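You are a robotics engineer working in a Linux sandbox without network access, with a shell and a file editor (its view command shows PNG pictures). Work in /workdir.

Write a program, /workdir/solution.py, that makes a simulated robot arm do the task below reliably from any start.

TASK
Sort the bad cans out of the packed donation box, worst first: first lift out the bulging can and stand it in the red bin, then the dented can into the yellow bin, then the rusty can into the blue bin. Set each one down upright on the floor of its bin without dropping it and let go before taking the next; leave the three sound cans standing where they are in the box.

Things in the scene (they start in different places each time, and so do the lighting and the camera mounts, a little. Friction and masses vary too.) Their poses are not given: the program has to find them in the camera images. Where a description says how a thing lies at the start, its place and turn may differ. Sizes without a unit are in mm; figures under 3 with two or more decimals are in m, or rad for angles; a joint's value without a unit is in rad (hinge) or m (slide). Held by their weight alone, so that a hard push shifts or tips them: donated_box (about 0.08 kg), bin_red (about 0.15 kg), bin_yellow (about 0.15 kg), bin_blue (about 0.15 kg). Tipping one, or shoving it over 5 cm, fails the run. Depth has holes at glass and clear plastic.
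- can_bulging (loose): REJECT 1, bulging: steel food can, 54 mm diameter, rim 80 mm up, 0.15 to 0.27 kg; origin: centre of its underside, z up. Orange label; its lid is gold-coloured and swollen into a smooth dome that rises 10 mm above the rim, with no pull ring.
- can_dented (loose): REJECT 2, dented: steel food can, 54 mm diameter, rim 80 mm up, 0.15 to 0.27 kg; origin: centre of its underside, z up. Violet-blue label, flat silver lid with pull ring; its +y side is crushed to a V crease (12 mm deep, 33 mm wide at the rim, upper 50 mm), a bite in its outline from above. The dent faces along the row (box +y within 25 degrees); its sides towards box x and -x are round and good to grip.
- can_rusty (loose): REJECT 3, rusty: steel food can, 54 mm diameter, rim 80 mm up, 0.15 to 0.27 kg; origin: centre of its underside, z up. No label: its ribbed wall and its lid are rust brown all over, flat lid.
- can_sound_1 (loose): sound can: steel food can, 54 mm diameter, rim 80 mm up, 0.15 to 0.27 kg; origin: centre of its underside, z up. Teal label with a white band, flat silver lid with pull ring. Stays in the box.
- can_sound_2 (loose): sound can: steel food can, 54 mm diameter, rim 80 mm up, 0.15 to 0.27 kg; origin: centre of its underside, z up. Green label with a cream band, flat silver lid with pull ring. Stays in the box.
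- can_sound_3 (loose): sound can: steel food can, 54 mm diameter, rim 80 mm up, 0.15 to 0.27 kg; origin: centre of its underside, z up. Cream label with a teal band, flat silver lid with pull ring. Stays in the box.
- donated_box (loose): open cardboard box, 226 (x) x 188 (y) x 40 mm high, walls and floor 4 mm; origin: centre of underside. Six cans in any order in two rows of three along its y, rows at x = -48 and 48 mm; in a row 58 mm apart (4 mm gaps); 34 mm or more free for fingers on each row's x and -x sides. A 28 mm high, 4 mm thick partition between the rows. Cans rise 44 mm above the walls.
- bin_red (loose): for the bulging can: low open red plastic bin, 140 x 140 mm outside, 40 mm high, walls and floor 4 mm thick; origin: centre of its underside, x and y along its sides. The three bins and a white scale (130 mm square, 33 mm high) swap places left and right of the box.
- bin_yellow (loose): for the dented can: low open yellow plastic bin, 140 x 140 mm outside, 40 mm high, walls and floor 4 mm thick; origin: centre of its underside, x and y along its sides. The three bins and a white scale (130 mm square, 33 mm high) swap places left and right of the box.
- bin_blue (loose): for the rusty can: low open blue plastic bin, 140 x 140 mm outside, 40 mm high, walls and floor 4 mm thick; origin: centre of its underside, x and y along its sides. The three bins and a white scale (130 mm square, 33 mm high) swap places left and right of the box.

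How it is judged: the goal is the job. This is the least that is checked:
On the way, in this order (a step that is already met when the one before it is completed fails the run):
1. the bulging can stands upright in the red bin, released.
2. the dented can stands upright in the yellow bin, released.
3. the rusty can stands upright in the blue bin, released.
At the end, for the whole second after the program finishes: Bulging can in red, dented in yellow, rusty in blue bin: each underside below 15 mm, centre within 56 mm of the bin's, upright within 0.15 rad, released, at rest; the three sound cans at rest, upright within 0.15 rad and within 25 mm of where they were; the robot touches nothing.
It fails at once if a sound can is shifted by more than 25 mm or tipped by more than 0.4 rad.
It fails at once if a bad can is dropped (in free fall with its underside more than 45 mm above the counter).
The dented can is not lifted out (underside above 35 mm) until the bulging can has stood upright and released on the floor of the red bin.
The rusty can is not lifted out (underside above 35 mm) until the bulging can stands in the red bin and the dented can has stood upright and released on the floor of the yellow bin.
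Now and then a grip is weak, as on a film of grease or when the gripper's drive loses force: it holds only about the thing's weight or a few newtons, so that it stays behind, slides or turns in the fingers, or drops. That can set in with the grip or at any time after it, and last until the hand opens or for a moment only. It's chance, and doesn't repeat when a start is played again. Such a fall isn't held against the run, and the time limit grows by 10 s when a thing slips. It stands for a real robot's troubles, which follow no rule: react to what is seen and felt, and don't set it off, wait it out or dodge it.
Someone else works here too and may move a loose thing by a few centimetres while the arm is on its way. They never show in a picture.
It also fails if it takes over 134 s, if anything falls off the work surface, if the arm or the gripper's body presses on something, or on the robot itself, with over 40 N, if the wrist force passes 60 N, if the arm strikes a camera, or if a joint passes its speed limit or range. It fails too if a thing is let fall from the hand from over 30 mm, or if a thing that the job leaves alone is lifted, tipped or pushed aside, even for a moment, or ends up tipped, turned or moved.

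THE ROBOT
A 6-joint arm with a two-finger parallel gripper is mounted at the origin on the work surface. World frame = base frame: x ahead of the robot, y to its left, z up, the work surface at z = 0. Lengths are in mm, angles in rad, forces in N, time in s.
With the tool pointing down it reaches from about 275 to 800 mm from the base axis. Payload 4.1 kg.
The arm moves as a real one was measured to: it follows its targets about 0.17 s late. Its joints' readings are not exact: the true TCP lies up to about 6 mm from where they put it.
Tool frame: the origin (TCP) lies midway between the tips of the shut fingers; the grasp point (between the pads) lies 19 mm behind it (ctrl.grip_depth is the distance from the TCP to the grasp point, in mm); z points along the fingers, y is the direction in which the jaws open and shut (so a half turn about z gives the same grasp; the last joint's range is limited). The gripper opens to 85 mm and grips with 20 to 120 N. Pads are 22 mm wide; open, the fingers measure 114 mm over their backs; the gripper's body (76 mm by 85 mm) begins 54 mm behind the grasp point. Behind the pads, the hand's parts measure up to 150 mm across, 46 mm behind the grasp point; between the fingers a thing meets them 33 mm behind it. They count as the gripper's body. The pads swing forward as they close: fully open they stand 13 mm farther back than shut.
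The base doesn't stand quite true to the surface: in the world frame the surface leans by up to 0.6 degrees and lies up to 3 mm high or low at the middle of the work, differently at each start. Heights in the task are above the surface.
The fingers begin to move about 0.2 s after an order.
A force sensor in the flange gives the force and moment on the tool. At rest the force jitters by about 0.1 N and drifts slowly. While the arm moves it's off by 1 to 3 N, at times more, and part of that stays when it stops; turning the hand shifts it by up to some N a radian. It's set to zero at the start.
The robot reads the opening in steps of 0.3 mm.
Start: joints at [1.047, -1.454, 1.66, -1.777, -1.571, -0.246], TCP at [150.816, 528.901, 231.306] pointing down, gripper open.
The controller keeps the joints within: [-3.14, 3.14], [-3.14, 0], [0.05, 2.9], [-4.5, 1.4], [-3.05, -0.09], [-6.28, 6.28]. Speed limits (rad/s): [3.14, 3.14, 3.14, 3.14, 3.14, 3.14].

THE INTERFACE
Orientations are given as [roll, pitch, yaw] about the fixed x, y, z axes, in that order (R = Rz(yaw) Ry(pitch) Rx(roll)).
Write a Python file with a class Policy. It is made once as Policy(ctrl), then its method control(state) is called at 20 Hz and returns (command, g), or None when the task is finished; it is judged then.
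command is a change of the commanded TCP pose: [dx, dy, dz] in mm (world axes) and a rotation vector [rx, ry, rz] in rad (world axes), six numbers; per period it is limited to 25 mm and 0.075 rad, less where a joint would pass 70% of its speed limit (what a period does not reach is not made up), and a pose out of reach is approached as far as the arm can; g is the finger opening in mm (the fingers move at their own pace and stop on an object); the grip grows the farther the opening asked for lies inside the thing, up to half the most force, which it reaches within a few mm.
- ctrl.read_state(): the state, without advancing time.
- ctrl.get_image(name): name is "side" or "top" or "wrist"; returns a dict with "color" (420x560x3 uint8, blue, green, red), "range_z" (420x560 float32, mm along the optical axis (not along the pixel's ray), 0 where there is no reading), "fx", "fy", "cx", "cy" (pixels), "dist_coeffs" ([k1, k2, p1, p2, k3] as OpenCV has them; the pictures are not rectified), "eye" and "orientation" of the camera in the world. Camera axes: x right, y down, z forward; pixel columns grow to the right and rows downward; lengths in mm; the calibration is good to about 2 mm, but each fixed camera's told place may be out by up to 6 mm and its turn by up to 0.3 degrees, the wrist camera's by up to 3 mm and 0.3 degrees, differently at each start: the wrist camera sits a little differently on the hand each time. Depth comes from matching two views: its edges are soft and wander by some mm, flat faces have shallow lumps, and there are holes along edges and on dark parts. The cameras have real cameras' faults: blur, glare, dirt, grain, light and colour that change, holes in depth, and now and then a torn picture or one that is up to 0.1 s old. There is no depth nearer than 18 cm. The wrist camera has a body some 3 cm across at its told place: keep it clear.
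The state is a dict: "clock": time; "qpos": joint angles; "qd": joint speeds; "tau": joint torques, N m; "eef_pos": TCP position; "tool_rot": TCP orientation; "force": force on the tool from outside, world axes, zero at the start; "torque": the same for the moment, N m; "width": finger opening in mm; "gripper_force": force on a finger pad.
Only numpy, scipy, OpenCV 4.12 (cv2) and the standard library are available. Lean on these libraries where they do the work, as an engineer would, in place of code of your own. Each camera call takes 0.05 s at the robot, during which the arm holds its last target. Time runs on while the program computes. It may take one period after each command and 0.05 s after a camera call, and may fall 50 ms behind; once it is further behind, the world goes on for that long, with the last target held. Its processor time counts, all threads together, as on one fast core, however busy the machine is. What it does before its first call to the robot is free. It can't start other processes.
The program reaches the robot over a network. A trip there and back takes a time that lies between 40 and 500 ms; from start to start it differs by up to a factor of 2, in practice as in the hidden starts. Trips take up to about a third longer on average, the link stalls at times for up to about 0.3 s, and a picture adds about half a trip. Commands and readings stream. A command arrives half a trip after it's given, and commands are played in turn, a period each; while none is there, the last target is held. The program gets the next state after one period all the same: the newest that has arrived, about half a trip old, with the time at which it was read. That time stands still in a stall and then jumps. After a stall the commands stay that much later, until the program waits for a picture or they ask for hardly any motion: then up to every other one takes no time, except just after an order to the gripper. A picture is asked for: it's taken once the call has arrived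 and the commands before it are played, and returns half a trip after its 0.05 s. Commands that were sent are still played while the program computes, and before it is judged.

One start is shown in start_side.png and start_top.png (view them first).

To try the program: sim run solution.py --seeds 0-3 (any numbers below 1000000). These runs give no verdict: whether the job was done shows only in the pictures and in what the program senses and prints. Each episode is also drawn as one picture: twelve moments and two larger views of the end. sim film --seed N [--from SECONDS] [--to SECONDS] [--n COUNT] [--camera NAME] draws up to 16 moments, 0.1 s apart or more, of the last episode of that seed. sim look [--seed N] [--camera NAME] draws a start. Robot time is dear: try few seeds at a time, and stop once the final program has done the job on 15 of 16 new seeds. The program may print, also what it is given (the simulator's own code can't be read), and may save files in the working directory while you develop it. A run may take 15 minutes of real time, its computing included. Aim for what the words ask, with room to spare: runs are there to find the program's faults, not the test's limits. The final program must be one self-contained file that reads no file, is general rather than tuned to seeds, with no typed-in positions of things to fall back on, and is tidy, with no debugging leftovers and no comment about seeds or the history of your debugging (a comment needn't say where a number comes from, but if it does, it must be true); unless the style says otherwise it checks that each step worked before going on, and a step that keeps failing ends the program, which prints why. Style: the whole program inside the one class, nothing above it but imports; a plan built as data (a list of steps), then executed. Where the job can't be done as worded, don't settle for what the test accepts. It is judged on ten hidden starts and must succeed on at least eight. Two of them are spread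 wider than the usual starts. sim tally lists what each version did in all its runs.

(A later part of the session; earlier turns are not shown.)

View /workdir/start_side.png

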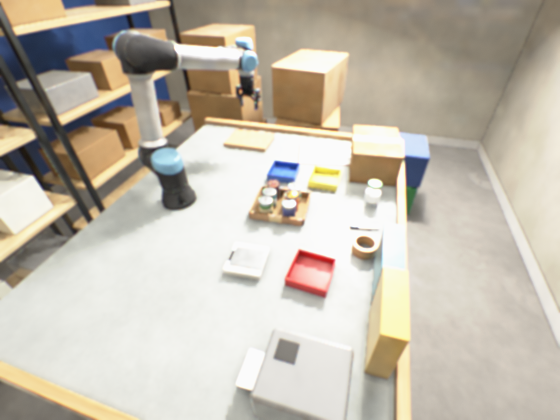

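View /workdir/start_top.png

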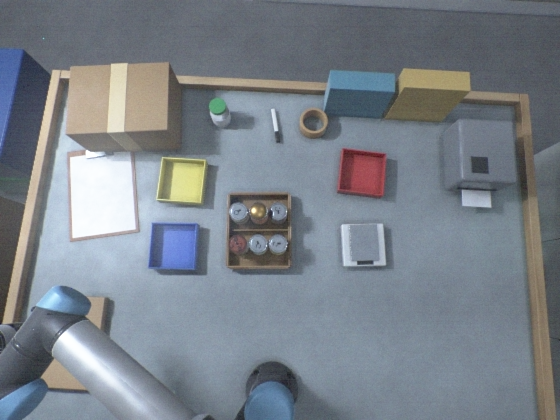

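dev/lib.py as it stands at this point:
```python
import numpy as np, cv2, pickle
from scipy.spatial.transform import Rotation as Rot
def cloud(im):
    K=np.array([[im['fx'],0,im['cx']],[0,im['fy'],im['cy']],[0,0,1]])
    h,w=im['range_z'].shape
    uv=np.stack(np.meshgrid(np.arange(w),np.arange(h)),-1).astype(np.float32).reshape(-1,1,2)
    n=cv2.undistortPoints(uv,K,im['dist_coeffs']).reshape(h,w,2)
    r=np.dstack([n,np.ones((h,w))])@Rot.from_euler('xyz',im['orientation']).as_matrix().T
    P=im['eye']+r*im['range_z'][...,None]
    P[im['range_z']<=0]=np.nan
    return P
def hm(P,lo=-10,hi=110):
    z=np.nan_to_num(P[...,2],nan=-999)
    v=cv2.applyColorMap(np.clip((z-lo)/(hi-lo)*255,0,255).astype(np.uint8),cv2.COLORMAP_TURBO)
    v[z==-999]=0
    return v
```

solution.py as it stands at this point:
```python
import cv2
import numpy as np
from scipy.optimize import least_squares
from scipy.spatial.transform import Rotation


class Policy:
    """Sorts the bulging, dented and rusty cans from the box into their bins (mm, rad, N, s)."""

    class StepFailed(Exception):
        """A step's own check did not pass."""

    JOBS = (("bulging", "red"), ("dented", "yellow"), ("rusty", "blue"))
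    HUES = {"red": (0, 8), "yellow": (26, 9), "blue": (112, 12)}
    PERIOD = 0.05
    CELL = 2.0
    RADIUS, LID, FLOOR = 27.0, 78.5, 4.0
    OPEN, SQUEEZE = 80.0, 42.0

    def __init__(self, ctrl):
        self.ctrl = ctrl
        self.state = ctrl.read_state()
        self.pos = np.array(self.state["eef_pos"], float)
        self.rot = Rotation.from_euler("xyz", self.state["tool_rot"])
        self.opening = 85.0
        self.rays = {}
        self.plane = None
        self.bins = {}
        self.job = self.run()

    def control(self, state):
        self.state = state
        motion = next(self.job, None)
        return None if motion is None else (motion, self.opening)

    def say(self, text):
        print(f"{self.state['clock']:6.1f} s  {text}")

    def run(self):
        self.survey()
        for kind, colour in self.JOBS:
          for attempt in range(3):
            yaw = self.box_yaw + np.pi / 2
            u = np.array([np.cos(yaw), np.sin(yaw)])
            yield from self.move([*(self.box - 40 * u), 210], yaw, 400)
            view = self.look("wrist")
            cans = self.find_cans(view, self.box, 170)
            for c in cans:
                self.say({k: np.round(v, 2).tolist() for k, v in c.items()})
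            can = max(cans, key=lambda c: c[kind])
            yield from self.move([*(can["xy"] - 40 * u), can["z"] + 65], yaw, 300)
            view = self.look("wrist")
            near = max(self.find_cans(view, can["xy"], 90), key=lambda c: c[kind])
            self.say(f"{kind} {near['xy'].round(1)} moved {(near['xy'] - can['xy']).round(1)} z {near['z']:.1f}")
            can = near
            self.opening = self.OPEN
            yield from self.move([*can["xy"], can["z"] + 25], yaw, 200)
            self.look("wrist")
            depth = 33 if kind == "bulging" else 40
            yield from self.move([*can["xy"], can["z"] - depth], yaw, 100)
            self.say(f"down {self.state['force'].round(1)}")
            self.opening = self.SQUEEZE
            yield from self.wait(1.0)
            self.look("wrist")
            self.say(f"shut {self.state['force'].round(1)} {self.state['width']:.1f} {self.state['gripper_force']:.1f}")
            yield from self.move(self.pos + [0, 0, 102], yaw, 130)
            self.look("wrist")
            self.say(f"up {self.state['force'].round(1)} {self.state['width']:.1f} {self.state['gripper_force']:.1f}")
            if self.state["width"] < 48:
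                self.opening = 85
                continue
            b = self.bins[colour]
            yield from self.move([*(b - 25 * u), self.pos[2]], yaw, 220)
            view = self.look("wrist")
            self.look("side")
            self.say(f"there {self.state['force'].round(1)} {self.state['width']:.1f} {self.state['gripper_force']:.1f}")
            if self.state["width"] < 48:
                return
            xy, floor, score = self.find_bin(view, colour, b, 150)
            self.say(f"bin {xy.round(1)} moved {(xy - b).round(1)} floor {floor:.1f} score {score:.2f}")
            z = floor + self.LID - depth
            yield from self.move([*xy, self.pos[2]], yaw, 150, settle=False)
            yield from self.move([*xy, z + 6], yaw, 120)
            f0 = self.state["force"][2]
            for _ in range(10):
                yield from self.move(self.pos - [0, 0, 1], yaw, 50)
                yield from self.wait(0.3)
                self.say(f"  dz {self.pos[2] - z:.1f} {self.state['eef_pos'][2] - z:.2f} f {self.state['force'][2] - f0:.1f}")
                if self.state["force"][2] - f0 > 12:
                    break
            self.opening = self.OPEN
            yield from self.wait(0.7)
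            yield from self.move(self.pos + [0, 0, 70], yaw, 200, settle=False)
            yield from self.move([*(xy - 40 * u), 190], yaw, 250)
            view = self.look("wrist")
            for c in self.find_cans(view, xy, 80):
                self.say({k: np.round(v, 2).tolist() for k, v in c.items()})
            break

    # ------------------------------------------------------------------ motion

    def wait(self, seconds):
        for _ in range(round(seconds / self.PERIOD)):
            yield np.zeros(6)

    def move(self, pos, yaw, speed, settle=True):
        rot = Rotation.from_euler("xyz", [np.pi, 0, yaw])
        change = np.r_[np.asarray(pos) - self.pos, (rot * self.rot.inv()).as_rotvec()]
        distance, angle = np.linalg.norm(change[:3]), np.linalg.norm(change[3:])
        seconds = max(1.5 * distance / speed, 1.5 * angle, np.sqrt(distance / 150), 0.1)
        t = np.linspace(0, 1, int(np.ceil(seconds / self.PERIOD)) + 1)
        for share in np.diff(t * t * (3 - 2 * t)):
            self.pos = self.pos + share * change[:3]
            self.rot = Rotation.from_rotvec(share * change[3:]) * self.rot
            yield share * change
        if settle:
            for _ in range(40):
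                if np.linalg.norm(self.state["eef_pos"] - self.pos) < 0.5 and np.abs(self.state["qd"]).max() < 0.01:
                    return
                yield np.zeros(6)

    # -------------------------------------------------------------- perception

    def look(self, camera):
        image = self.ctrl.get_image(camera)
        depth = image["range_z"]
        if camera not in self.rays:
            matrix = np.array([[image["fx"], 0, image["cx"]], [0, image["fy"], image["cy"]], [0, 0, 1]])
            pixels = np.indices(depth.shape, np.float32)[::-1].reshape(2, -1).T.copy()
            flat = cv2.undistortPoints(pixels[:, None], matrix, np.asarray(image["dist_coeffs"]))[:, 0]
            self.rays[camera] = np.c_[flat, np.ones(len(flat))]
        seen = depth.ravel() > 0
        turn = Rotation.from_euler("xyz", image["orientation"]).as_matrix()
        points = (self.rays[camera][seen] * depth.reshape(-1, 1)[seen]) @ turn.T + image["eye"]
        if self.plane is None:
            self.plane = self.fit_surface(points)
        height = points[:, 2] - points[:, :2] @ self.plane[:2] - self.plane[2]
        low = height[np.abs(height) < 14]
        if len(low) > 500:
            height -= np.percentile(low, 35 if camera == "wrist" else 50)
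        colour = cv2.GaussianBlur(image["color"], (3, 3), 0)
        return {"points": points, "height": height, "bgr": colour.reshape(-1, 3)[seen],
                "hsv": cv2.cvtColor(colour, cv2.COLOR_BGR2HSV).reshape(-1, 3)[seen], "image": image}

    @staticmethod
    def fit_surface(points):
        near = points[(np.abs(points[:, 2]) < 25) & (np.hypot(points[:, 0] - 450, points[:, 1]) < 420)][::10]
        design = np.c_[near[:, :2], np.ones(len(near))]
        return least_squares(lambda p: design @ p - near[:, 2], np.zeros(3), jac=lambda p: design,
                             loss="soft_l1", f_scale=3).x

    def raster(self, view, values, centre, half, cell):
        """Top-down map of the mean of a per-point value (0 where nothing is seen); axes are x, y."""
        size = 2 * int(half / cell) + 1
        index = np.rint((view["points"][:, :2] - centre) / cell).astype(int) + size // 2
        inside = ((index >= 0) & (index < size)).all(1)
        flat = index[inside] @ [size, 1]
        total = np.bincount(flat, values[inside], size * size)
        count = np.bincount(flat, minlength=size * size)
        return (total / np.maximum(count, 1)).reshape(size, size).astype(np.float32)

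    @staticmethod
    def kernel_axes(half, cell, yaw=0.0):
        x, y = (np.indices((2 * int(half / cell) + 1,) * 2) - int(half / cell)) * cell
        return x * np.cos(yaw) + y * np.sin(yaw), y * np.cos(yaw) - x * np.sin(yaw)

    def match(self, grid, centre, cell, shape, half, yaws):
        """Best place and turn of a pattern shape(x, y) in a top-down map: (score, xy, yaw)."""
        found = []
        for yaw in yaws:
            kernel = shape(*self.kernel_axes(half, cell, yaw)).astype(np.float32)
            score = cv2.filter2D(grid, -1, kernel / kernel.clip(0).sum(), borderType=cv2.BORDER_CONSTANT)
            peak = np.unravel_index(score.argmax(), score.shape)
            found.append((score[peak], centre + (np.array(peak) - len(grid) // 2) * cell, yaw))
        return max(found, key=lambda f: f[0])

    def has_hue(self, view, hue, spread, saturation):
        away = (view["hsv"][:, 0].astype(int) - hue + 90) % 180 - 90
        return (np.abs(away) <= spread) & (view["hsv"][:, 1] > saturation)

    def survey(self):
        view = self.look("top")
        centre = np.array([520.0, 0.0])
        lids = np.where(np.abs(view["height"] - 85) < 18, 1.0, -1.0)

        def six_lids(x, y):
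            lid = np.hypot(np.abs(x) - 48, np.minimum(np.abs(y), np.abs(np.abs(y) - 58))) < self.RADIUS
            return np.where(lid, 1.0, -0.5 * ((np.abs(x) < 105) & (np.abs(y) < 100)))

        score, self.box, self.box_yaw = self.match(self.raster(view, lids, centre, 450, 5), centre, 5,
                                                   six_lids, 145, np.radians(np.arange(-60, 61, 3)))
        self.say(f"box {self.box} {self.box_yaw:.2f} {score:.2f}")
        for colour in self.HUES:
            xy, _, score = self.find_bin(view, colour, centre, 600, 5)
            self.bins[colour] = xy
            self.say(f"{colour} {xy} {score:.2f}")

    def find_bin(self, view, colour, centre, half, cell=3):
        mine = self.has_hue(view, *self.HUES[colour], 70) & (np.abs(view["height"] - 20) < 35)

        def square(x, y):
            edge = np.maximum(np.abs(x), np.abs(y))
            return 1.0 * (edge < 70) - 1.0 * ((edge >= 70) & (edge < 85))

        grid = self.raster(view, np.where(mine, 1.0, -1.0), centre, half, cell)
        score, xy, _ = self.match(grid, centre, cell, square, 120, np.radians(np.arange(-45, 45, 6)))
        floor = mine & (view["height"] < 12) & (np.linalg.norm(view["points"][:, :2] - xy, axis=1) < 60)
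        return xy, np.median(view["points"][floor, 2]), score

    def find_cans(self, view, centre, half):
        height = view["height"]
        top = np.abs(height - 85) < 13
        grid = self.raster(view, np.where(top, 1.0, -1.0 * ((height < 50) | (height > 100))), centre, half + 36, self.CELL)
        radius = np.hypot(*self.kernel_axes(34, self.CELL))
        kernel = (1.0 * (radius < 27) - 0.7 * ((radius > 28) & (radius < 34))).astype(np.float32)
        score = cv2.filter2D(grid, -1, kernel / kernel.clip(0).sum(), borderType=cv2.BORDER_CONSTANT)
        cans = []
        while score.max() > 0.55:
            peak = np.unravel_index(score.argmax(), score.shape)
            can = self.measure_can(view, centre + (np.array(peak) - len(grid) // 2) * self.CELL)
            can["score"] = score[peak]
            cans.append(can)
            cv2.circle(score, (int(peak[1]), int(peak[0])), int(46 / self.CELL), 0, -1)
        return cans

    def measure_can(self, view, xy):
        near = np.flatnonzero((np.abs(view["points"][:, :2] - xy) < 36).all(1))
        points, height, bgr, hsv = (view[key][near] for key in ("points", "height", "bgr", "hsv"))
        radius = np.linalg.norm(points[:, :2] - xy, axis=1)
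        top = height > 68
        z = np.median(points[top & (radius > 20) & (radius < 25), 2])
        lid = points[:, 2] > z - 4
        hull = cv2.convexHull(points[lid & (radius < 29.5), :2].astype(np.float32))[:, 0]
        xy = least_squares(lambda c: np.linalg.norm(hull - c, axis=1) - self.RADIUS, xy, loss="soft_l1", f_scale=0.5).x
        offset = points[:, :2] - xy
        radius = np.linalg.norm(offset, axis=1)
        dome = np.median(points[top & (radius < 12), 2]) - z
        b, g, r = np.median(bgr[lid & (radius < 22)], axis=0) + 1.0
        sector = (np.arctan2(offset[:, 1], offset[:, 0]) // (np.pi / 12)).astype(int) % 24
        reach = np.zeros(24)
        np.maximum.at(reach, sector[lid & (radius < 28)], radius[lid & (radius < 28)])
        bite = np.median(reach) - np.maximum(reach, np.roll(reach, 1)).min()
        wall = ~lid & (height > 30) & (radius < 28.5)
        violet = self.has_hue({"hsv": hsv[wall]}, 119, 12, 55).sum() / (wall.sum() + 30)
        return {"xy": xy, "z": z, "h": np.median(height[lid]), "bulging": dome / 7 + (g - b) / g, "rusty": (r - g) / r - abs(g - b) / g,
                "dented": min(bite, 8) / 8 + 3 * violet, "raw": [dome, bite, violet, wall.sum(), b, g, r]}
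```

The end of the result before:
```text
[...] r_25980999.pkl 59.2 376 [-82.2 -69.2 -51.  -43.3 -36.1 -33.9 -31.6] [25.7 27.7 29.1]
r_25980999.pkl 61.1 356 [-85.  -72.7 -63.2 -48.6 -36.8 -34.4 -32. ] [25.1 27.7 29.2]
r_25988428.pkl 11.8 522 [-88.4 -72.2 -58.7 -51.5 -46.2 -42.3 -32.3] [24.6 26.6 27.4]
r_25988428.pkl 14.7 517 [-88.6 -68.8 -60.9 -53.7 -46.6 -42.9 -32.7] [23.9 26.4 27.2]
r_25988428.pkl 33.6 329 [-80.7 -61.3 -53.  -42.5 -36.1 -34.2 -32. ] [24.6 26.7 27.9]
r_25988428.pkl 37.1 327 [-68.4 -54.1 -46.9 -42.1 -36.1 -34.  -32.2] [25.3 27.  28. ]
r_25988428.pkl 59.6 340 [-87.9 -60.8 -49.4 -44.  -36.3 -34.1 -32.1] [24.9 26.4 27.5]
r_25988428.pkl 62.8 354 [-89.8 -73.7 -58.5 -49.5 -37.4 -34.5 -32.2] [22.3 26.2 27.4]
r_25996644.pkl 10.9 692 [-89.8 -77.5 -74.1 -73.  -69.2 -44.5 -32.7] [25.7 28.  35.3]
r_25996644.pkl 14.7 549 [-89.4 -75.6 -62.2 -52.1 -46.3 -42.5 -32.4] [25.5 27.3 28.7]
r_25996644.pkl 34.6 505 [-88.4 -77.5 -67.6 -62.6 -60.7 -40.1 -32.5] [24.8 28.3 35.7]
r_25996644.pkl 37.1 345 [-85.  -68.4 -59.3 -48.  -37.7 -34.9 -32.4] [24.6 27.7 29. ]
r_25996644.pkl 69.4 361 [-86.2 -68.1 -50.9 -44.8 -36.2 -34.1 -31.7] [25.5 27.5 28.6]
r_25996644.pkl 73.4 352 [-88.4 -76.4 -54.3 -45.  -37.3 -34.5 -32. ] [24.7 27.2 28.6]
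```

```bash
cd /workdir; cat > solution.py <<'E'
import cv2
import numpy as np
from scipy.optimize import least_squares
from scipy.spatial.transform import Rotation


class Policy:
    """Sorts the bulging, dented and rusty cans from the box into their bins.

    Units are mm, rad, N and s. The tool points down; its yaw is the heading of its x axis, the
    side the wrist camera sits on. "z" is a world coordinate, "height" is above the work surface.
    Steps are generators that yield one motion command per control period.
    """

    class StepFailed(Exception):
        """A step's check did not pass."""

    JOBS = (("bulging", "red"), ("dented", "yellow"), ("rusty", "blue"))
    TRIES = 5
    PERIOD = 0.05

    HUES = {"red": (0, 8), "yellow": (26, 10), "blue": (112, 12), "violet": (119, 12)}  # centre, spread
    RADIUS = 27.0
    LID = 78.5                      # a can's lid above its underside
    LID_HEIGHTS = (83, 112, 163)    # standing on a floor, on the scale, on other cans

    OPEN, SQUEEZE, LET_GO = 80.0, 42.0, 72.0
    GRIP_BELOW_LID = {"bulging": 32.0, "dented": 39.0, "rusty": 39.0}   # the dome needs headroom
    EMPTY_WIDTH, FIRM_FORCE = 48.0, 40.0
    CARRY_HEIGHT = 112.0            # of a carried can's underside
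    # Blocks that enclose the hand: tool x range, tool y range, underside above the TCP.
    HAND = ((-12, 12, -56, 56, 2), (-20, 20, -76, 76, 50), (-43, 43, -43, 43, 68),
            (55, 95, -2, 38, 120), (-60, 60, -60, 60, 150))

    def __init__(self, ctrl):
        self.ctrl = ctrl
        self.state = ctrl.read_state()
        self.pos = np.array(self.state["eef_pos"], float)       # commanded TCP position
        self.yaw = float(self.state["tool_rot"][2])             # commanded yaw
        self.opening = self.OPEN
        self.rays = {}
        self.surface = None
        self.tall_things = None
        self.box, self.row_yaw = None, None
        self.bins, self.cans = {}, {}
        self.held = None            # the can in the fingers, as it was measured before the grip
        self.lost_at = None         # where the hand was when a can left it
        self.faltered = False       # the grip has been weak since the can's hang was measured
        self.job = self.execute(self.make_plan())

    def control(self, state):
        self.state = state
        if self.held and not self.is_firm():
            self.faltered = True
            if self.is_empty() and self.lost_at is None:
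                self.lost_at = np.array(state["eef_pos"][:2])
        motion = next(self.job, None)
        return None if motion is None else (motion, self.opening)

    # ---------------------------------------------------------------- the plan

    def make_plan(self):
        """A list of (step, arguments, index of the step to go back to if it fails)."""
        plan = [(self.survey, (), 0), (self.inspect_box, (), 0)]
        for kind, colour in self.JOBS:
            start = len(plan)
            plan += [(self.locate, (kind, colour), start),
                     (self.grip, (kind,), start),
                     (self.lift, (), start),
                     (self.carry, (colour,), start),
                     (self.set_down, (colour,), start),
                     (self.release, (), start),
                     (self.confirm, (kind, colour), start)]
        plan.append((self.check_sound_cans, (), len(plan)))
        return plan

    def execute(self, plan):
        index, failures = 0, [0] * len(plan)
        while index < len(plan):
            step, arguments, back_to = plan[index]
            try:
                yield from step(*arguments)
                index += 1
            except self.StepFailed as reason:
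                self.report(f"{step.__name__} failed: {reason}")
                yield from self.back_off()
                failures[index] += 1
                if failures[index] == self.TRIES:
                    self.report(f"giving up, {step.__name__} failed {self.TRIES} times: {reason}")
                    return
                index = back_to
        self.report("finished")

    def require(self, condition, reason):
        if not condition:
            raise self.StepFailed(reason)

    def report(self, text):
        print(f"{self.state['clock']:6.1f} s  {text}")

    # ------------------------------------------------------------------- steps

    def survey(self):
        """Finds the box and the bins roughly with the overhead camera."""
        yield from self.settle()
        view = self.look("top")
        centre, cell = np.array([500.0, 0.0]), 6

        def six_lids(x, y):
            lid = np.hypot(np.abs(x) - 48, np.minimum(np.abs(y), np.abs(np.abs(y) - 58))) < self.RADIUS
            return np.where(lid, 1.0, -0.5 * ((np.abs(x) < 105) & (np.abs(y) < 100)))

        def square(x, y):
            edge = np.maximum(np.abs(x), np.abs(y))
            return 1.0 * (edge < 70) - 1.0 * ((edge >= 70) & (edge < 88))

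        lids = np.where(np.abs(view["height"] - 85) < 18, 1.0, -1.0)
        score, self.box, yaw = self.match(self.raster(view, lids, centre, 560, cell), centre, cell,
                                          six_lids, 145, np.radians(np.arange(-90, 90, 5)))
        self.require(score > 0.9, "no box of six cans in view")
        self.row_yaw = yaw + np.pi / 2
        low = (np.abs(view["height"] - 20) < 35) & (self.distance(view, self.box) > 115)
        for _, colour in self.JOBS:
            evidence = np.where(low & self.has_hue(view["hsv"], colour), 1.0, -1.0)
            score, xy, yaw = self.match(self.raster(view, evidence, centre, 620, cell), centre, cell,
                                        square, 125, np.radians(np.arange(-45, 45, 7.5)))
            self.require(score > 0.5, f"no {colour} bin in view")
            self.bins[colour] = {"xy": xy, "yaw": yaw, "z": self.surface_z(xy) + 4}
        self.tall_things = view["points"][(view["height"] > 105) & (view["height"] < 320)]

    def inspect_box(self):
        """Tells the six cans apart and takes the direction of the rows from them."""
        for side in (0, -70, 70):
            cans = yield from self.view_box(side)
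            kinds = sorted(can["kind"] for can in cans)
            if kinds == ["bulging", "dented", "rusty"] + ["sound"] * 3:
                break
        else:
            raise self.StepFailed(f"expected three bad and three sound cans, saw {kinds}")
        self.cans = {can["kind"]: can for can in cans if can["kind"] != "sound"}
        places = np.array([complex(*can["xy"]) for can in cans])
        links = (places[:, None] - places).ravel()
        heading = np.angle((links[np.abs(links) < 75] ** 2).sum()) / 2
        self.row_yaw += self.wrap(heading - self.row_yaw, np.pi)
        self.box = np.array([places.mean().real, places.mean().imag])

    def locate(self, kind, colour):
        """Hovers over the can until two pictures in a row agree on where it stands."""
        can = self.cans.pop(kind, None) or (yield from self.search(kind, colour))
        yaw = self.row_yaw
        for _ in range(5):
            yield from self.hover(can, yaw)
            view = self.look("wrist")
            seen = self.find_can(view, kind, can["xy"], 70, can["height"])
            self.require(seen, f"the {kind} can is not standing where it was last seen")
            turn = self.grip_yaw(seen, view, yaw)
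            steady = np.linalg.norm(seen["xy"] - can["xy"]) < 3 and turn == yaw
            can, yaw = seen, turn
            if steady:
                self.cans[kind] = can
                return
        raise self.StepFailed(f"the pictures disagree on where the {kind} can is")

    def grip(self, kind):
        can = self.cans[kind]
        yield from self.move([*can["xy"], can["z"] + 20], speed=150, settle=False)
        free = self.state["force"][2]

        def blocked():
            return self.state["force"][2] - free > 10

        yield from self.move([*can["xy"], can["z"] - self.GRIP_BELOW_LID[kind]], speed=90, until=blocked)
        self.require(not blocked(), "the fingers met something on the way down")
        self.opening = self.SQUEEZE
        yield from self.wait(1.5, until=self.is_firm)
        yield from self.wait(0.1)
        self.require(self.is_firm() and self.state["width"] < 58,
                     f"poor grip, {self.state['gripper_force']:.0f} N at {self.state['width']:.1f} mm")
        self.held = dict(self.cans.pop(kind), pose=self.pos.copy(), yaw=self.yaw,
                         hang=self.LID - self.GRIP_BELOW_LID[kind], slide=0.0)
        self.lost_at, self.faltered = None, False

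    def lift(self):
        """Straight up until the can's underside is well above its neighbours."""
        for _ in range(4):
            if self.carry_z() - self.pos[2] < 4:
                return
            yield from self.move([*self.pos[:2], self.carry_z()], speed=200, until=lambda: not self.is_firm())
            self.require_held()
            self.require(self.is_firm(), "the grip is weak")
            self.measure_slide(self.look("wrist"))
        raise self.StepFailed("the can keeps sliding in the fingers")

    def carry(self, colour):
        """Ends a little short of the bin, so that the can doesn't hide it from the camera."""
        yaw = self.place_yaw(colour)
        xy = self.bins[colour]["xy"] - 12 * self.heading(yaw)
        yield from self.move([*xy, self.pos[2]], yaw, speed=400)
        self.require_held()

    def set_down(self, colour):
        """Centres the can over the bin, looks again just above the rim, and lowers it to the floor."""
        for _ in range(5):
            view = self.look("wrist")
            self.require_held()
            self.measure_slide(view)
            if not self.find_bin(view, colour):
                continue
            target = self.bins[colour]
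            above_rim = target["z"] + 70 + self.held["hang"] + self.held["slide"]
            if np.linalg.norm(target["xy"] - self.pos[:2]) < 12 and self.pos[2] < above_rim + 10:
                yield from self.lower(target["xy"], target["z"] + self.held["hang"])
                return
            yield from self.move([*target["xy"], above_rim], self.place_yaw(colour), speed=150)
        raise self.StepFailed(f"can't make out the {colour} bin")

    def release(self):
        can, self.held = self.held, None
        self.opening = self.LET_GO
        yield from self.wait(2.0, until=lambda: self.state["width"] > self.LET_GO - 3)
        self.require(self.state["width"] > self.LET_GO - 8, "the fingers did not open")
        lid = self.pos[2] - can["hang"] - can["slide"] + self.LID
        self.cans[can["kind"]] = dict(can, xy=self.pos[:2].copy(), z=lid, height=lid - self.surface_z(self.pos))
        yield from self.move([*self.pos[:2], lid + 25], speed=180, settle=False)

    def confirm(self, kind, colour):
        """The can must be seen standing on the floor of its bin."""
        placed = self.cans.pop(kind)
        yield from self.hover(placed, self.yaw)
        for _ in range(3):
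            view = self.look("wrist")
            can = self.find_can(view, kind, placed["xy"], 60, self.LID_HEIGHTS[0])
            if can and self.find_bin(view, colour):
                off = np.linalg.norm(can["xy"] - self.bins[colour]["xy"])
                if off < 45 and can["tilt"] < 0.1 and abs(can["z"] - self.LID - self.bins[colour]["z"]) < 6:
                    self.report(f"the {kind} can stands in the {colour} bin, {off:.0f} mm off centre")
                    return
        raise self.StepFailed(f"the {kind} can is not seen standing in the {colour} bin")

    def check_sound_cans(self):
        cans = yield from self.view_box(0)
        self.require(len(cans) == 3, f"{len(cans)} cans stand in the box, not three")
        self.report("three cans are left standing in the box")

    # ---------------------------------------------------------- parts of steps

    def view_box(self, side):
        across = self.heading(self.row_yaw - np.pi / 2)
        xy = self.box - 48 * self.heading(self.row_yaw) + side * across
        yield from self.move([*xy, self.surface_z(xy) + 225], self.row_yaw, speed=450)
        return self.find_cans(self.look("wrist"), self.box, 135, self.LID_HEIGHTS[0])

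    def hover(self, can, yaw):
        """The nearest pose from which the wrist camera has depth on the whole lid."""
        self.opening = self.OPEN
        yield from self.move([*(can["xy"] - 22 * self.heading(yaw)), can["z"] + 48], yaw, speed=400)

    def search(self, kind, colour):
        """Looks from high up for a can that has slipped or been moved."""
        start = self.pos[:2] if self.lost_at is None else self.lost_at
        for place in (start, self.box, self.bins[colour]["xy"]):
            xy = place - 35 * self.heading(self.yaw)
            yield from self.move([*xy, self.surface_z(xy) + 270], speed=400)
            view = self.look("wrist")
            for height in self.LID_HEIGHTS:
                can = self.find_can(view, kind, place, 200, height)
                if can:
                    return can
        raise self.StepFailed(f"the {kind} can is not standing anywhere in view; it may have fallen over")

    def lower(self, xy, touch_z):
        """Lowers the held can until it is felt to stand; touch_z is the TCP's z then, had it not slid."""
        slide = self.held["slide"]
        if not self.faltered:
            yield from self.move([*xy, touch_z + 3 + 1.2 * slide], speed=110, until=lambda: self.faltered)
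        if self.faltered:
            longest_slide = self.GRIP_BELOW_LID[self.held["kind"]]
            yield from self.move([*xy, min(self.pos[2], touch_z + longest_slide)], speed=110)
        # The command leads the measured position by little, which bounds the force whatever the delay.
        lead = 2.0 if self.faltered else 1.3
        free = self.state["force"][2]
        while self.state["force"][2] - free < 4:
            self.require_held()
            self.require(self.pos[2] > touch_z - 15, "no floor felt under the can")
            yield self.advance([0, 0, np.clip(self.state["eef_pos"][2] - lead - self.pos[2], -0.4, 0)])
        yield self.advance([0, 0, 0.5 * (self.state["eef_pos"][2] - self.pos[2])])
        self.held["slide"] = self.pos[2] - touch_z

    def back_off(self):
        """After a failure: stands a can that is still held back where it came from, and rises."""
        if self.held and not self.is_empty():
            origin = self.held["pose"]
            if np.linalg.norm(origin[:2] - self.pos[:2]) > 2:
                yield from self.move([*self.pos[:2], self.carry_z()], speed=200, settle=False)
                yield from self.move([*origin[:2], self.pos[2]], self.held["yaw"], speed=400)
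            try:
                yield from self.lower(origin[:2], origin[2])
                yield from self.release()
            except self.StepFailed as reason:
                self.report(f"while putting the can back: {reason}")
        if self.held:
            self.held = None
            yield from self.move([*self.pos[:2], self.surface_z(self.pos) + 230], speed=250, settle=False)
        self.opening = self.OPEN
        yield from self.wait(1.0, until=lambda: self.state["width"] > self.OPEN - 4)
        yield from self.move([*self.pos[:2], max(self.pos[2], self.surface_z(self.pos) + 135)], speed=200)

    def is_firm(self):
        return self.state["gripper_force"] > self.FIRM_FORCE and not self.is_empty()

    def is_empty(self):
        return self.state["width"] < self.EMPTY_WIDTH

    def require_held(self):
        self.require(not self.is_empty(), f"the {self.held['kind']} can slipped out of the fingers")

    def carry_z(self):
        underside = max(self.surface_z(self.pos) + self.CARRY_HEIGHT, self.held["z"] - self.LID + 20)
        return underside + self.held["hang"] + self.held["slide"]

    # ------------------------------------------------------- room for the hand

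    def grip_yaw(self, can, view, yaw):
        """A yaw at which the hand fits around the can and the pads miss a dent."""
        turns = np.radians(np.arange(-90, 90, 10))
        if can["kind"] == "dented":
            turns = turns[np.abs(self.wrap(yaw + turns - can["dent_yaw"], np.pi)) < np.radians(38)]
        others = view["points"][(self.distance(view, can["xy"]) > 33) & (view["height"] > 25)][::2]
        tcp = [*can["xy"], can["z"] - self.GRIP_BELOW_LID[can["kind"]]]
        turn, room = self.roomiest(np.vstack([others, self.tall_things]), tcp, yaw, turns, 8)
        self.require(room > 0, f"no room for the fingers around the {can['kind']} can")
        return turn

    def place_yaw(self, colour):
        tcp = [*self.bins[colour]["xy"], self.bins[colour]["z"] + self.held["hang"]]
        return self.roomiest(self.tall_things, tcp, self.yaw, np.radians(np.arange(-90, 91, 10)), 25)[0]

    def roomiest(self, points, tcp, yaw, turns, enough):
        """(yaw, clearance) for the least turn that leaves enough clearance, or else the most there is."""
        offsets = points - tcp
        offsets = offsets[(np.abs(offsets[:, :2]) < 135).all(1) & (offsets[:, 2] > 0)]
        options = []
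        for turn in sorted(turns, key=abs):
            x = offsets[:, :2] @ self.heading(yaw + turn)
            y = offsets[:, :2] @ self.heading(yaw + turn - np.pi / 2)
            gaps = np.full(len(offsets), np.inf)
            for x0, x1, y0, y1, underside in self.HAND:
                gap = np.hypot(x - x.clip(x0, x1), y - y.clip(y0, y1))
                gaps = np.where(offsets[:, 2] > underside, np.minimum(gaps, gap), gaps)
            strays = 12     # so many points may be noise from depth edges
            options.append((yaw + turn, np.sort(gaps)[strays] if len(gaps) > strays else np.inf))
            if options[-1][1] >= enough:
                break
        return max(options, key=lambda option: option[1])

    # ------------------------------------------------------------------ motion

    def advance(self, shift, turn=0.0):
        self.pos = self.pos + shift
        self.yaw += turn
        return np.array([*shift, 0.0, 0.0, turn])

    def move(self, pos, yaw=None, *, speed, settle=True, until=lambda: False):
        """A straight move that starts and stops smoothly, or is cut short once until() holds."""
        shift = np.asarray(pos) - self.pos
        turn = 0.0 if yaw is None else yaw - self.yaw
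        length = np.linalg.norm(shift)
        seconds = max(1.5 * length / speed, np.sqrt(length / 200), 1.5 * abs(turn), self.PERIOD)
        t = np.linspace(0, 1, int(np.ceil(seconds / self.PERIOD)) + 1)
        for share in np.diff(t * t * (3 - 2 * t)):
            if until():
                break
            yield self.advance(share * shift, share * turn)
        if settle:
            yield from self.settle()
            if not until():
                self.pos_error()

    def pos_error(self):
        pass

    def settle(self):
        yield from self.wait(1.5, until=lambda: np.linalg.norm(self.state["eef_pos"] - self.pos) < 0.7
                             and np.abs(self.state["qd"]).max() < 0.015)

    def wait(self, seconds, until=lambda: False):
        for _ in range(round(seconds / self.PERIOD)):
            if until():
                return
            yield np.zeros(6)

    @staticmethod
    def heading(yaw):
        return np.array([np.cos(yaw), np.sin(yaw)])

    @staticmethod
    def wrap(angle, period):
        return (angle + period / 2) % period - period / 2

    # -------------------------------------------------------------- perception

    def look(self, camera):
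        """Takes a picture and returns its pixels that have depth as coloured world points."""
        image = self.ctrl.get_image(camera)
        depth = image["range_z"]
        if camera not in self.rays:
            matrix = np.array([[image["fx"], 0, image["cx"]], [0, image["fy"], image["cy"]], [0, 0, 1]])
            pixels = np.indices(depth.shape, np.float32)[::-1].reshape(2, -1).T.copy()
            flat = cv2.undistortPoints(pixels[:, None], matrix, np.asarray(image["dist_coeffs"]))
            self.rays[camera] = cv2.convertPointsToHomogeneous(flat)[:, 0]
        seen = np.flatnonzero(depth > 0)
        self.require(len(seen) > 5000, f"hardly any depth from the {camera} camera")
        turn = Rotation.from_euler("xyz", image["orientation"]).as_matrix()
        local = self.rays[camera].take(seen, axis=0) * depth.take(seen)[:, None]
        points = cv2.transform(local[:, None], np.c_[turn, image["eye"]])[:, 0]
        if camera == "top":
            self.surface = self.fit_surface(points)
        height = points[:, 2] - self.surface_z(points)
        low = height[np.abs(height) < 14][::10]
        if camera == "wrist" and len(low) > 100:
            height -= np.percentile(low, 30)    # the cameras disagree a little on the surface's level
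        bgr = cv2.GaussianBlur(image["color"], (3, 3), 0).reshape(-1, 3).take(seen, axis=0)
        hsv = cv2.cvtColor(bgr[None], cv2.COLOR_BGR2HSV)[0]
        return {"points": points, "height": height, "bgr": bgr, "hsv": hsv, "eye": np.asarray(image["eye"])}

    @staticmethod
    def fit_surface(points):
        near = points[(np.abs(points[:, 2]) < 25) & (np.hypot(points[:, 0] - 450, points[:, 1]) < 420)][::20]
        design = np.c_[near[:, :2], np.ones(len(near))]
        return least_squares(lambda plane: design @ plane - near[:, 2], np.zeros(3), jac=lambda _: design.copy(),
                             loss="soft_l1", f_scale=3).x

    def surface_z(self, place):
        return place[..., 0] * self.surface[0] + place[..., 1] * self.surface[1] + self.surface[2]

    @staticmethod
    def distance(view, xy):
        return np.hypot(view["points"][:, 0] - xy[0], view["points"][:, 1] - xy[1])

    def has_hue(self, hsv, name):
        centre, spread = self.HUES[name]
        return (np.abs(self.wrap(hsv[:, 0].astype(np.float32) - centre, 180)) <= spread) & (hsv[:, 1] > 55)

    @staticmethod
    def raster(view, values, centre, half, cell):
        """Top-down map (axes x, y) of the mean of a per-point value, 0 where nothing is seen."""
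        size = 2 * int(half / cell) + 1
        row, column = (np.rint((view["points"][:, i] - centre[i]) / cell).astype(int) + size // 2 for i in (0, 1))
        inside = (row >= 0) & (row < size) & (column >= 0) & (column < size)
        cells = (row * size + column)[inside]
        total = np.bincount(cells, values[inside], size * size)
        count = np.bincount(cells, minlength=size * size)
        return (total / np.maximum(count, 1)).reshape(size, size).astype(np.float32)

    @staticmethod
    def correlate(grid, cell, pattern, half, yaw=0.0):
        """How well pattern(x, y), turned by yaw, fits at each cell of a top-down map."""
        x, y = (np.indices((2 * int(half / cell) + 1,) * 2) - int(half / cell)) * cell
        kernel = pattern(x * np.cos(yaw) + y * np.sin(yaw), y * np.cos(yaw) - x * np.sin(yaw)).astype(np.float32)
        return cv2.filter2D(grid, -1, kernel / kernel.clip(0).sum(), borderType=cv2.BORDER_CONSTANT)

    @staticmethod
    def peak(scores, centre, cell):
        """(score, xy, cell index) of the best cell of a top-down map."""
        index = np.unravel_index(scores.argmax(), scores.shape)
        return scores[index], centre + (np.array(index) - len(scores) // 2) * cell, index

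    def match(self, grid, centre, cell, pattern, half, yaws):
        """(score, xy, yaw) of a pattern's best fit in a top-down map."""
        fits = [(*self.peak(self.correlate(grid, cell, pattern, half, yaw), centre, cell)[:2], yaw) for yaw in yaws]
        return max(fits, key=lambda fit: fit[0])

    def find_bin(self, view, colour):
        """Updates the bin's place from its walls in a wrist picture; returns whether it was found."""
        old, cell = self.bins[colour], 2.5
        wall = np.abs(view["height"] - 31) < 17
        evidence = np.where(wall, np.where(self.has_hue(view["hsv"], colour), 1.0, 0.4), -1.0 * (view["height"] < 14))

        def walls(x, y):
            return 1.0 * (np.abs(np.maximum(np.abs(x), np.abs(y)) - 68) < 2.6)

        score, xy, yaw = self.match(self.raster(view, evidence, old["xy"], 150, cell), old["xy"], cell,
                                    walls, 102, old["yaw"] + np.radians(np.arange(-24, 25, 2)))
        floor = (np.abs(view["height"] - 3) < 9) & (self.distance(view, xy) < 60)
        if score < 0.12 or floor.sum() < 150:
            return False
        self.bins[colour] = {"xy": xy, "yaw": yaw, "z": np.median(view["points"][floor, 2])}
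        return True

    def find_can(self, view, kind, centre, reach, height):
        cans = [can for can in self.find_cans(view, centre, reach, height) if can["kind"] == kind]
        return min(cans, key=lambda can: np.linalg.norm(can["xy"] - centre), default=None)

    def find_cans(self, view, centre, reach, height):
        """The standing cans within reach of a place whose lids are at about the given height."""
        cell, above = 2, view["height"] - height
        evidence = np.where(np.abs(above - 2) < 13, 1.0, -1.0 * (np.abs(above + 8) > 25))

        def lid(x, y):
            return 1.0 * (np.hypot(x, y) < self.RADIUS) - 0.7 * (np.abs(np.hypot(x, y) - 31) < 3)

        scores = self.correlate(self.raster(view, evidence, centre, reach + 36, cell), cell, lid, 34)
        cans = []
        while scores.max() > 0.7:
            _, xy, (row, column) = self.peak(scores, centre, cell)
            cv2.circle(scores, (int(column), int(row)), 46 // cell, 0, -1)
            can = self.measure_can(view, xy, height) if np.linalg.norm(xy - centre) < reach else None
            if can and can["tilt"] < 0.2:
                cans.append(can)
        return cans

    def measure_can(self, view, xy, height):
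        """Fits a lid near xy and tells from its shape and colour which kind of can it is."""
        near = self.distance(view, xy) < 55
        view = {key: value if key == "eye" else value[near] for key, value in view.items()}
        points, radius = view["points"].astype(float), self.distance(view, xy)
        rim = (np.abs(view["height"] - height - 2) < 13) & (radius > 20) & (radius < 25)
        if rim.sum() < 60:
            return None
        design = np.c_[points[:, :2] - xy, np.ones(len(points))]
        plane = least_squares(lambda p: design[rim] @ p - points[rim, 2], [0, 0, np.median(points[rim, 2])],
                              loss="cauchy", f_scale=1.0).x
        above = points[:, 2] - design @ plane
        on_lid = (above > -3.5) & (above < 14)
        outline = cv2.convexHull(points[on_lid & (radius < 29.5), :2].astype(np.float32))[:, 0]
        xy = least_squares(lambda c: np.linalg.norm(outline - c, axis=1) - self.RADIUS, xy,
                           loss="soft_l1", f_scale=0.5).x
        radius = self.distance(view, xy)
        middle = on_lid & (radius < 13)
        if middle.sum() < 30:
            return None
        dome = np.median(above[middle])
        _, green, red = np.median(view["bgr"][on_lid & (radius < 22)], axis=0)

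        # A dent shows as lines of sight that pass through the lid's circle and end below the lid.
        sight = points - view["eye"]
        crossing = points[:, :2] - sight[:, :2] * (above / sight[:, 2])[:, None] - xy
        through = np.linalg.norm(crossing, axis=1) < 23.5
        bite = through & (above < -3.5)
        towards = crossing[bite].sum(axis=0)
        wall = (above < -3.5) & (above > -55) & (radius < 28.5)
        violet = self.has_hue(view["hsv"][wall], "violet").sum() / (wall.sum() + 50)
        dent = np.linalg.norm(towards) / (20 * through.sum()) + 0.05 * violet

        if dome > 3.5:
            kind = "bulging"
        elif red - green > 0.13 * red:
            kind = "rusty"
        else:
            kind = "dented" if dent > 0.025 else "sound"
        z = plane[2] - 4.0 * (kind == "bulging")    # the level of a flat lid on the same can
        return {"kind": kind, "xy": xy, "z": z, "height": np.median(view["height"][rim]),
                "tilt": np.hypot(*plane[:2]), "dent_yaw": np.arctan2(towards[1], towards[0]),
                "raw": (dome, (red - green) / red, dent - 0.05 * violet, violet)}

    def measure_slide(self, view):
        """How far the held can has slid down: the foot of its wall is far enough away to give depth."""
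        below = self.pos[2] - view["points"][np.abs(self.distance(view, self.pos) - self.RADIUS) < 3.5, 2]
        counts, edges = np.histogram(below, np.arange(30, 100, 2))
        wall = counts[:8].argmax()
        foot = np.flatnonzero(counts[wall:] < 0.3 * counts[wall])
        self.faltered = counts[wall] < 15 or len(foot) == 0 or not self.is_firm()
        if counts[wall] >= 15 and len(foot):
            self.held["slide"] = max(edges[wall + foot[0]] - self.held["hang"], 0.0)
E
python3 - <<'E'
s=open('/workdir/solution.py').read()
s=s.replace('''            if not until():
                self.pos_error()

    def pos_error(self):
        pass
''','')
open('/workdir/solution.py','w').write(s)
E
cat > dev/t2.py <<'E'
import sys,glob,time; sys.path.insert(0,'/workdir')
from lib import *
from solution import Policy
class C:
    grip_depth=18.7
    def read_state(s): return s.st
    def get_image(s,n): return s.im
F={}
for f in sorted(glob.glob(sys.argv[1])):
    ims,log=pickle.load(open(f,'rb'))
    c=C(); c.st=ims[0][2]; c.im=ims[0][1]; p=Policy(c); t=time.process_time()
    om=p.match; sc=[]
    def m(*a):
        r=om(*a); sc.append(round(float(r[0]),2)); return r
    p.match=m
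    list(p.survey()); print(f,round(time.process_time()-t,2),sc,p.box,round(p.row_yaw,2))
    for n,im,st,*_ in ims:
        if n!='wrist': continue
        c.im=im; p.state=st; p.pos=st['eef_pos']; t=time.process_time(); v=p.look(n); out=''
        if st['gripper_force']>5:
            p.held={'hang':0,'slide':-1}; p.measure_slide(v); out+=' hang %.0f'%p.held['slide']
        elif st['eef_pos'][2]>120:
            cs=p.find_cans(v,p.pos[:2],150,83); out+=' '+''.join(k['kind'][0] for k in cs)
            for k in cs: F.setdefault(k['kind'],[]).append([*k['raw'],k['tilt'],k['height']])
        for col,b in p.bins.items():
            if np.linalg.norm(b['xy']-p.pos[:2])<80:
                ok=p.find_bin(v,col); out+=' %s %s %s z %.1f sc %.2f'%(col,ok,p.bins[col]['xy'],p.bins[col]['z'],sc[-1])
        if len(sys.argv)>2: print('  %.1f z%.0f (%.2fs)'%(st['clock'],p.pos[2],time.process_time()-t),out)
np.set_printoptions(suppress=True,precision=3)
for k,v in F.items(): print(k,len(v),'\n',np.percentile(v,[0,5,50,95,100],axis=0))
E
cd dev; python3 t2.py '[pr]_*.pkl' v
```

```text
p_5364.pkl 0.19 [1.6, 1.22, 1.08, 1.18] [560.  84.] 1.75
  4.1 z240 (0.05s)  sss
  5.7 z240 (0.05s)  ssbsrd
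  7.1 z190 (0.06s)  sssbrd
  8.4 z150 (0.05s)  srbss
  10.0 z240 (0.04s)  brssd
  11.6 z240 (0.04s)  brssd
  13.2 z240 (0.05s)  brssd
p_5574.pkl 0.17 [1.53, 1.2, 1.37, 1.14] [566. 108.] 1.66
  4.0 z240 (0.05s)  rds
  5.5 z240 (0.05s)  rssbds
  6.9 z190 (0.05s)  rssbsd
  8.3 z150 (0.04s)  rsbd
  9.9 z240 (0.03s)  sbs
  11.4 z240 (0.03s)  sbs
  12.9 z240 (0.03s)  sbs
p_6546.pkl 0.18 [1.35, 1.2, 1.37, 1.15] [668. -18.] 1.66
  4.8 z240 (0.05s)  rds
  6.4 z240 (0.05s)  rsdsbs
  7.8 z190 (0.06s)  rdssbs
  9.2 z150 (0.05s)  brdss
  10.8 z240 (0.04s)  bsss
  12.3 z240 (0.04s)  bsss
  13.8 z240 (0.04s)  bsss
r_25980999.pkl 0.17 [1.6, 1.22, 1.08, 1.18] [560.  84.] 1.75
  3.6 z210 (0.07s)  sssbrd
  5.1 z156 (0.06s)  ssrbsd
  6.5 z116 (0.00s) 
  9.1 z58 (0.00s)  hang 50
  11.1 z160 (0.01s)  hang 48
  13.9 z160 (0.05s)  hang 48 red True [428.5 321. ] z 10.2 sc 0.51
  25.4 z190 (0.06s)  b red True [428.5 321. ] z 10.1 sc 0.79
  27.7 z210 (0.04s)  sssrd
  29.4 z152 (0.04s)  ssd
  30.9 z111 (0.00s) 
  33.7 z47 (0.00s)  hang 40
  35.7 z148 (0.00s)  hang 36
  39.1 z148 (0.05s)  hang 40 yellow True [ 454. -269.] z 5.9 sc 0.59
  49.0 z190 (0.06s)  d yellow True [ 454. -269.] z 6.1 sc 0.76
  51.4 z210 (0.04s)  sssr
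  53.0 z152 (0.03s)  srs
  54.4 z112 (0.00s) 
  57.2 z47 (0.00s)  hang 40
  59.2 z149 (0.01s)  hang 36
  61.1 z149 (0.04s)  hang 36 blue True [616. 331.] z 11.5 sc 0.61
  73.3 z190 (0.06s)  r blue True [616. 331.] z 11.6 sc 0.86
r_25988428.pkl 0.17 [1.35, 1.2, 1.37, 1.15] [668. -18.] 1.66
  4.0 z210 (0.07s)  rdsbss
  5.7 z154 (0.05s)  bsdr
  7.1 z115 (0.00s) 
  9.9 z57 (0.00s)  hang 52
  11.8 z158 (0.01s)  hang 50
  14.7 z158 (0.05s)  hang 50 red True [ 596. -239.] z 7.7 sc 0.56
  23.9 z190 (0.06s)  b red True [ 596. -239.] z 7.7 sc 0.81
  25.9 z210 (0.05s)  rssds
  27.6 z150 (0.03s)  srd
  29.0 z110 (0.00s) 
  31.7 z46 (0.00s)  hang 40
  33.6 z147 (0.01s)  hang 36
  37.1 z147 (0.05s)  hang 36 yellow True [355.  334.5] z 8.7 sc 0.49
  49.3 z190 (0.06s)  d yellow True [355. 332.] z 8.6 sc 0.72
  52.0 z210 (0.04s)  rsss
  53.5 z151 (0.04s)  rsss
  54.9 z111 (0.00s) 
  57.6 z46 (0.00s)  hang 40
  59.6 z147 (0.01s)  hang 36
  62.8 z147 (0.04s)  hang 36 blue True [ 379. -257.] z 8.4 sc 0.52
  75.0 z190 (0.06s)  r blue True [ 379. -257.] z 8.3 sc 0.75
r_25996644.pkl 0.16 [1.53, 1.2, 1.37, 1.14] [566. 108.] 1.66
  3.4 z210 (0.07s)  rssbsd
  4.9 z157 (0.06s)  rsbsds
  6.3 z117 (0.00s) 
  8.9 z59 (0.00s)  hang 32
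  10.9 z160 (0.01s)  hang 48
  14.7 z160 (0.05s)  hang 48 red True [ 425.  -249.5] z 5.4 sc 0.67
  24.5 z190 (0.06s)  b red True [ 427.5 -249.5] z 5.7 sc 0.76
  26.9 z210 (0.04s)  rsssd
  28.4 z151 (0.05s)  rsssd
  29.8 z111 (0.00s) 
  32.6 z46 (0.00s)  hang 40
  34.6 z147 (0.00s)  hang 36
  37.1 z147 (0.04s)  hang 38 yellow True [338.  284.5] z 5.9 sc 0.62
  49.5 z190 (0.05s)  d yellow True [338. 282.] z 6.1 sc 0.82
  51.7 z210 (0.04s)  rsss
  53.4 z151 (0.02s)  rs
  54.8 z111 (0.00s) 
  57.7 z46 (0.00s)  hang 40
  59.7 z147 (0.02s)  sr
  61.3 z210 (0.04s)  rsss
  63.1 z151 (0.03s)  rs
  64.5 z111 (0.00s) 
  67.2 z46 (0.00s)  hang 40
  69.4 z147 (0.01s)  hang 36
  73.4 z147 (0.05s)  hang 38 blue True [ 665.5 -233.5] z 9.3 sc 0.63
  87.5 z190 (0.06s)  r blue True [ 665.5 -233.5] z 9.4 sc 0.80
sound 101 
 [[ 0.374 -0.065  0.     0.     0.004 80.95 ]
 [ 0.459 -0.06   0.     0.     0.006 81.211]
 [ 0.589  0.01   0.     0.     0.012 82.366]
 [ 0.727  0.043  0.     0.019  0.02  83.552]
 [ 0.894  0.046  0.     0.06   0.023 84.228]]
bulging 27 
 [[ 6.442  0.144  0.     0.     0.012 85.813]
 [ 6.528  0.149  0.     0.     0.016 85.849]
 [ 6.675  0.223  0.     0.     0.053 86.375]
 [ 6.837  0.233  0.001  0.     0.082 87.028]
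 [ 6.905  0.235  0.012  0.     0.083 87.052]]
rusty 37 
 [[ 0.426  0.214  0.     0.     0.001 81.129]
 [ 0.476  0.308  0.     0.     0.005 81.434]
 [ 0.658  0.388  0.     0.     0.011 82.037]
 [ 0.738  0.42   0.     0.092  0.017 82.996]
 [ 0.787  0.429  0.     0.135  0.018 83.93 ]]
dented 28 
 [[ 0.447 -0.063  0.027  0.     0.007 81.12 ]
 [ 0.482 -0.059  0.042  0.     0.007 81.434]
 [ 0.609  0.008  0.054  0.181  0.013 82.154]
 [ 0.759  0.044  0.063  0.679  0.019 82.819]
 [ 0.833  0.045  0.069  0.711  0.021 83.219]]
```

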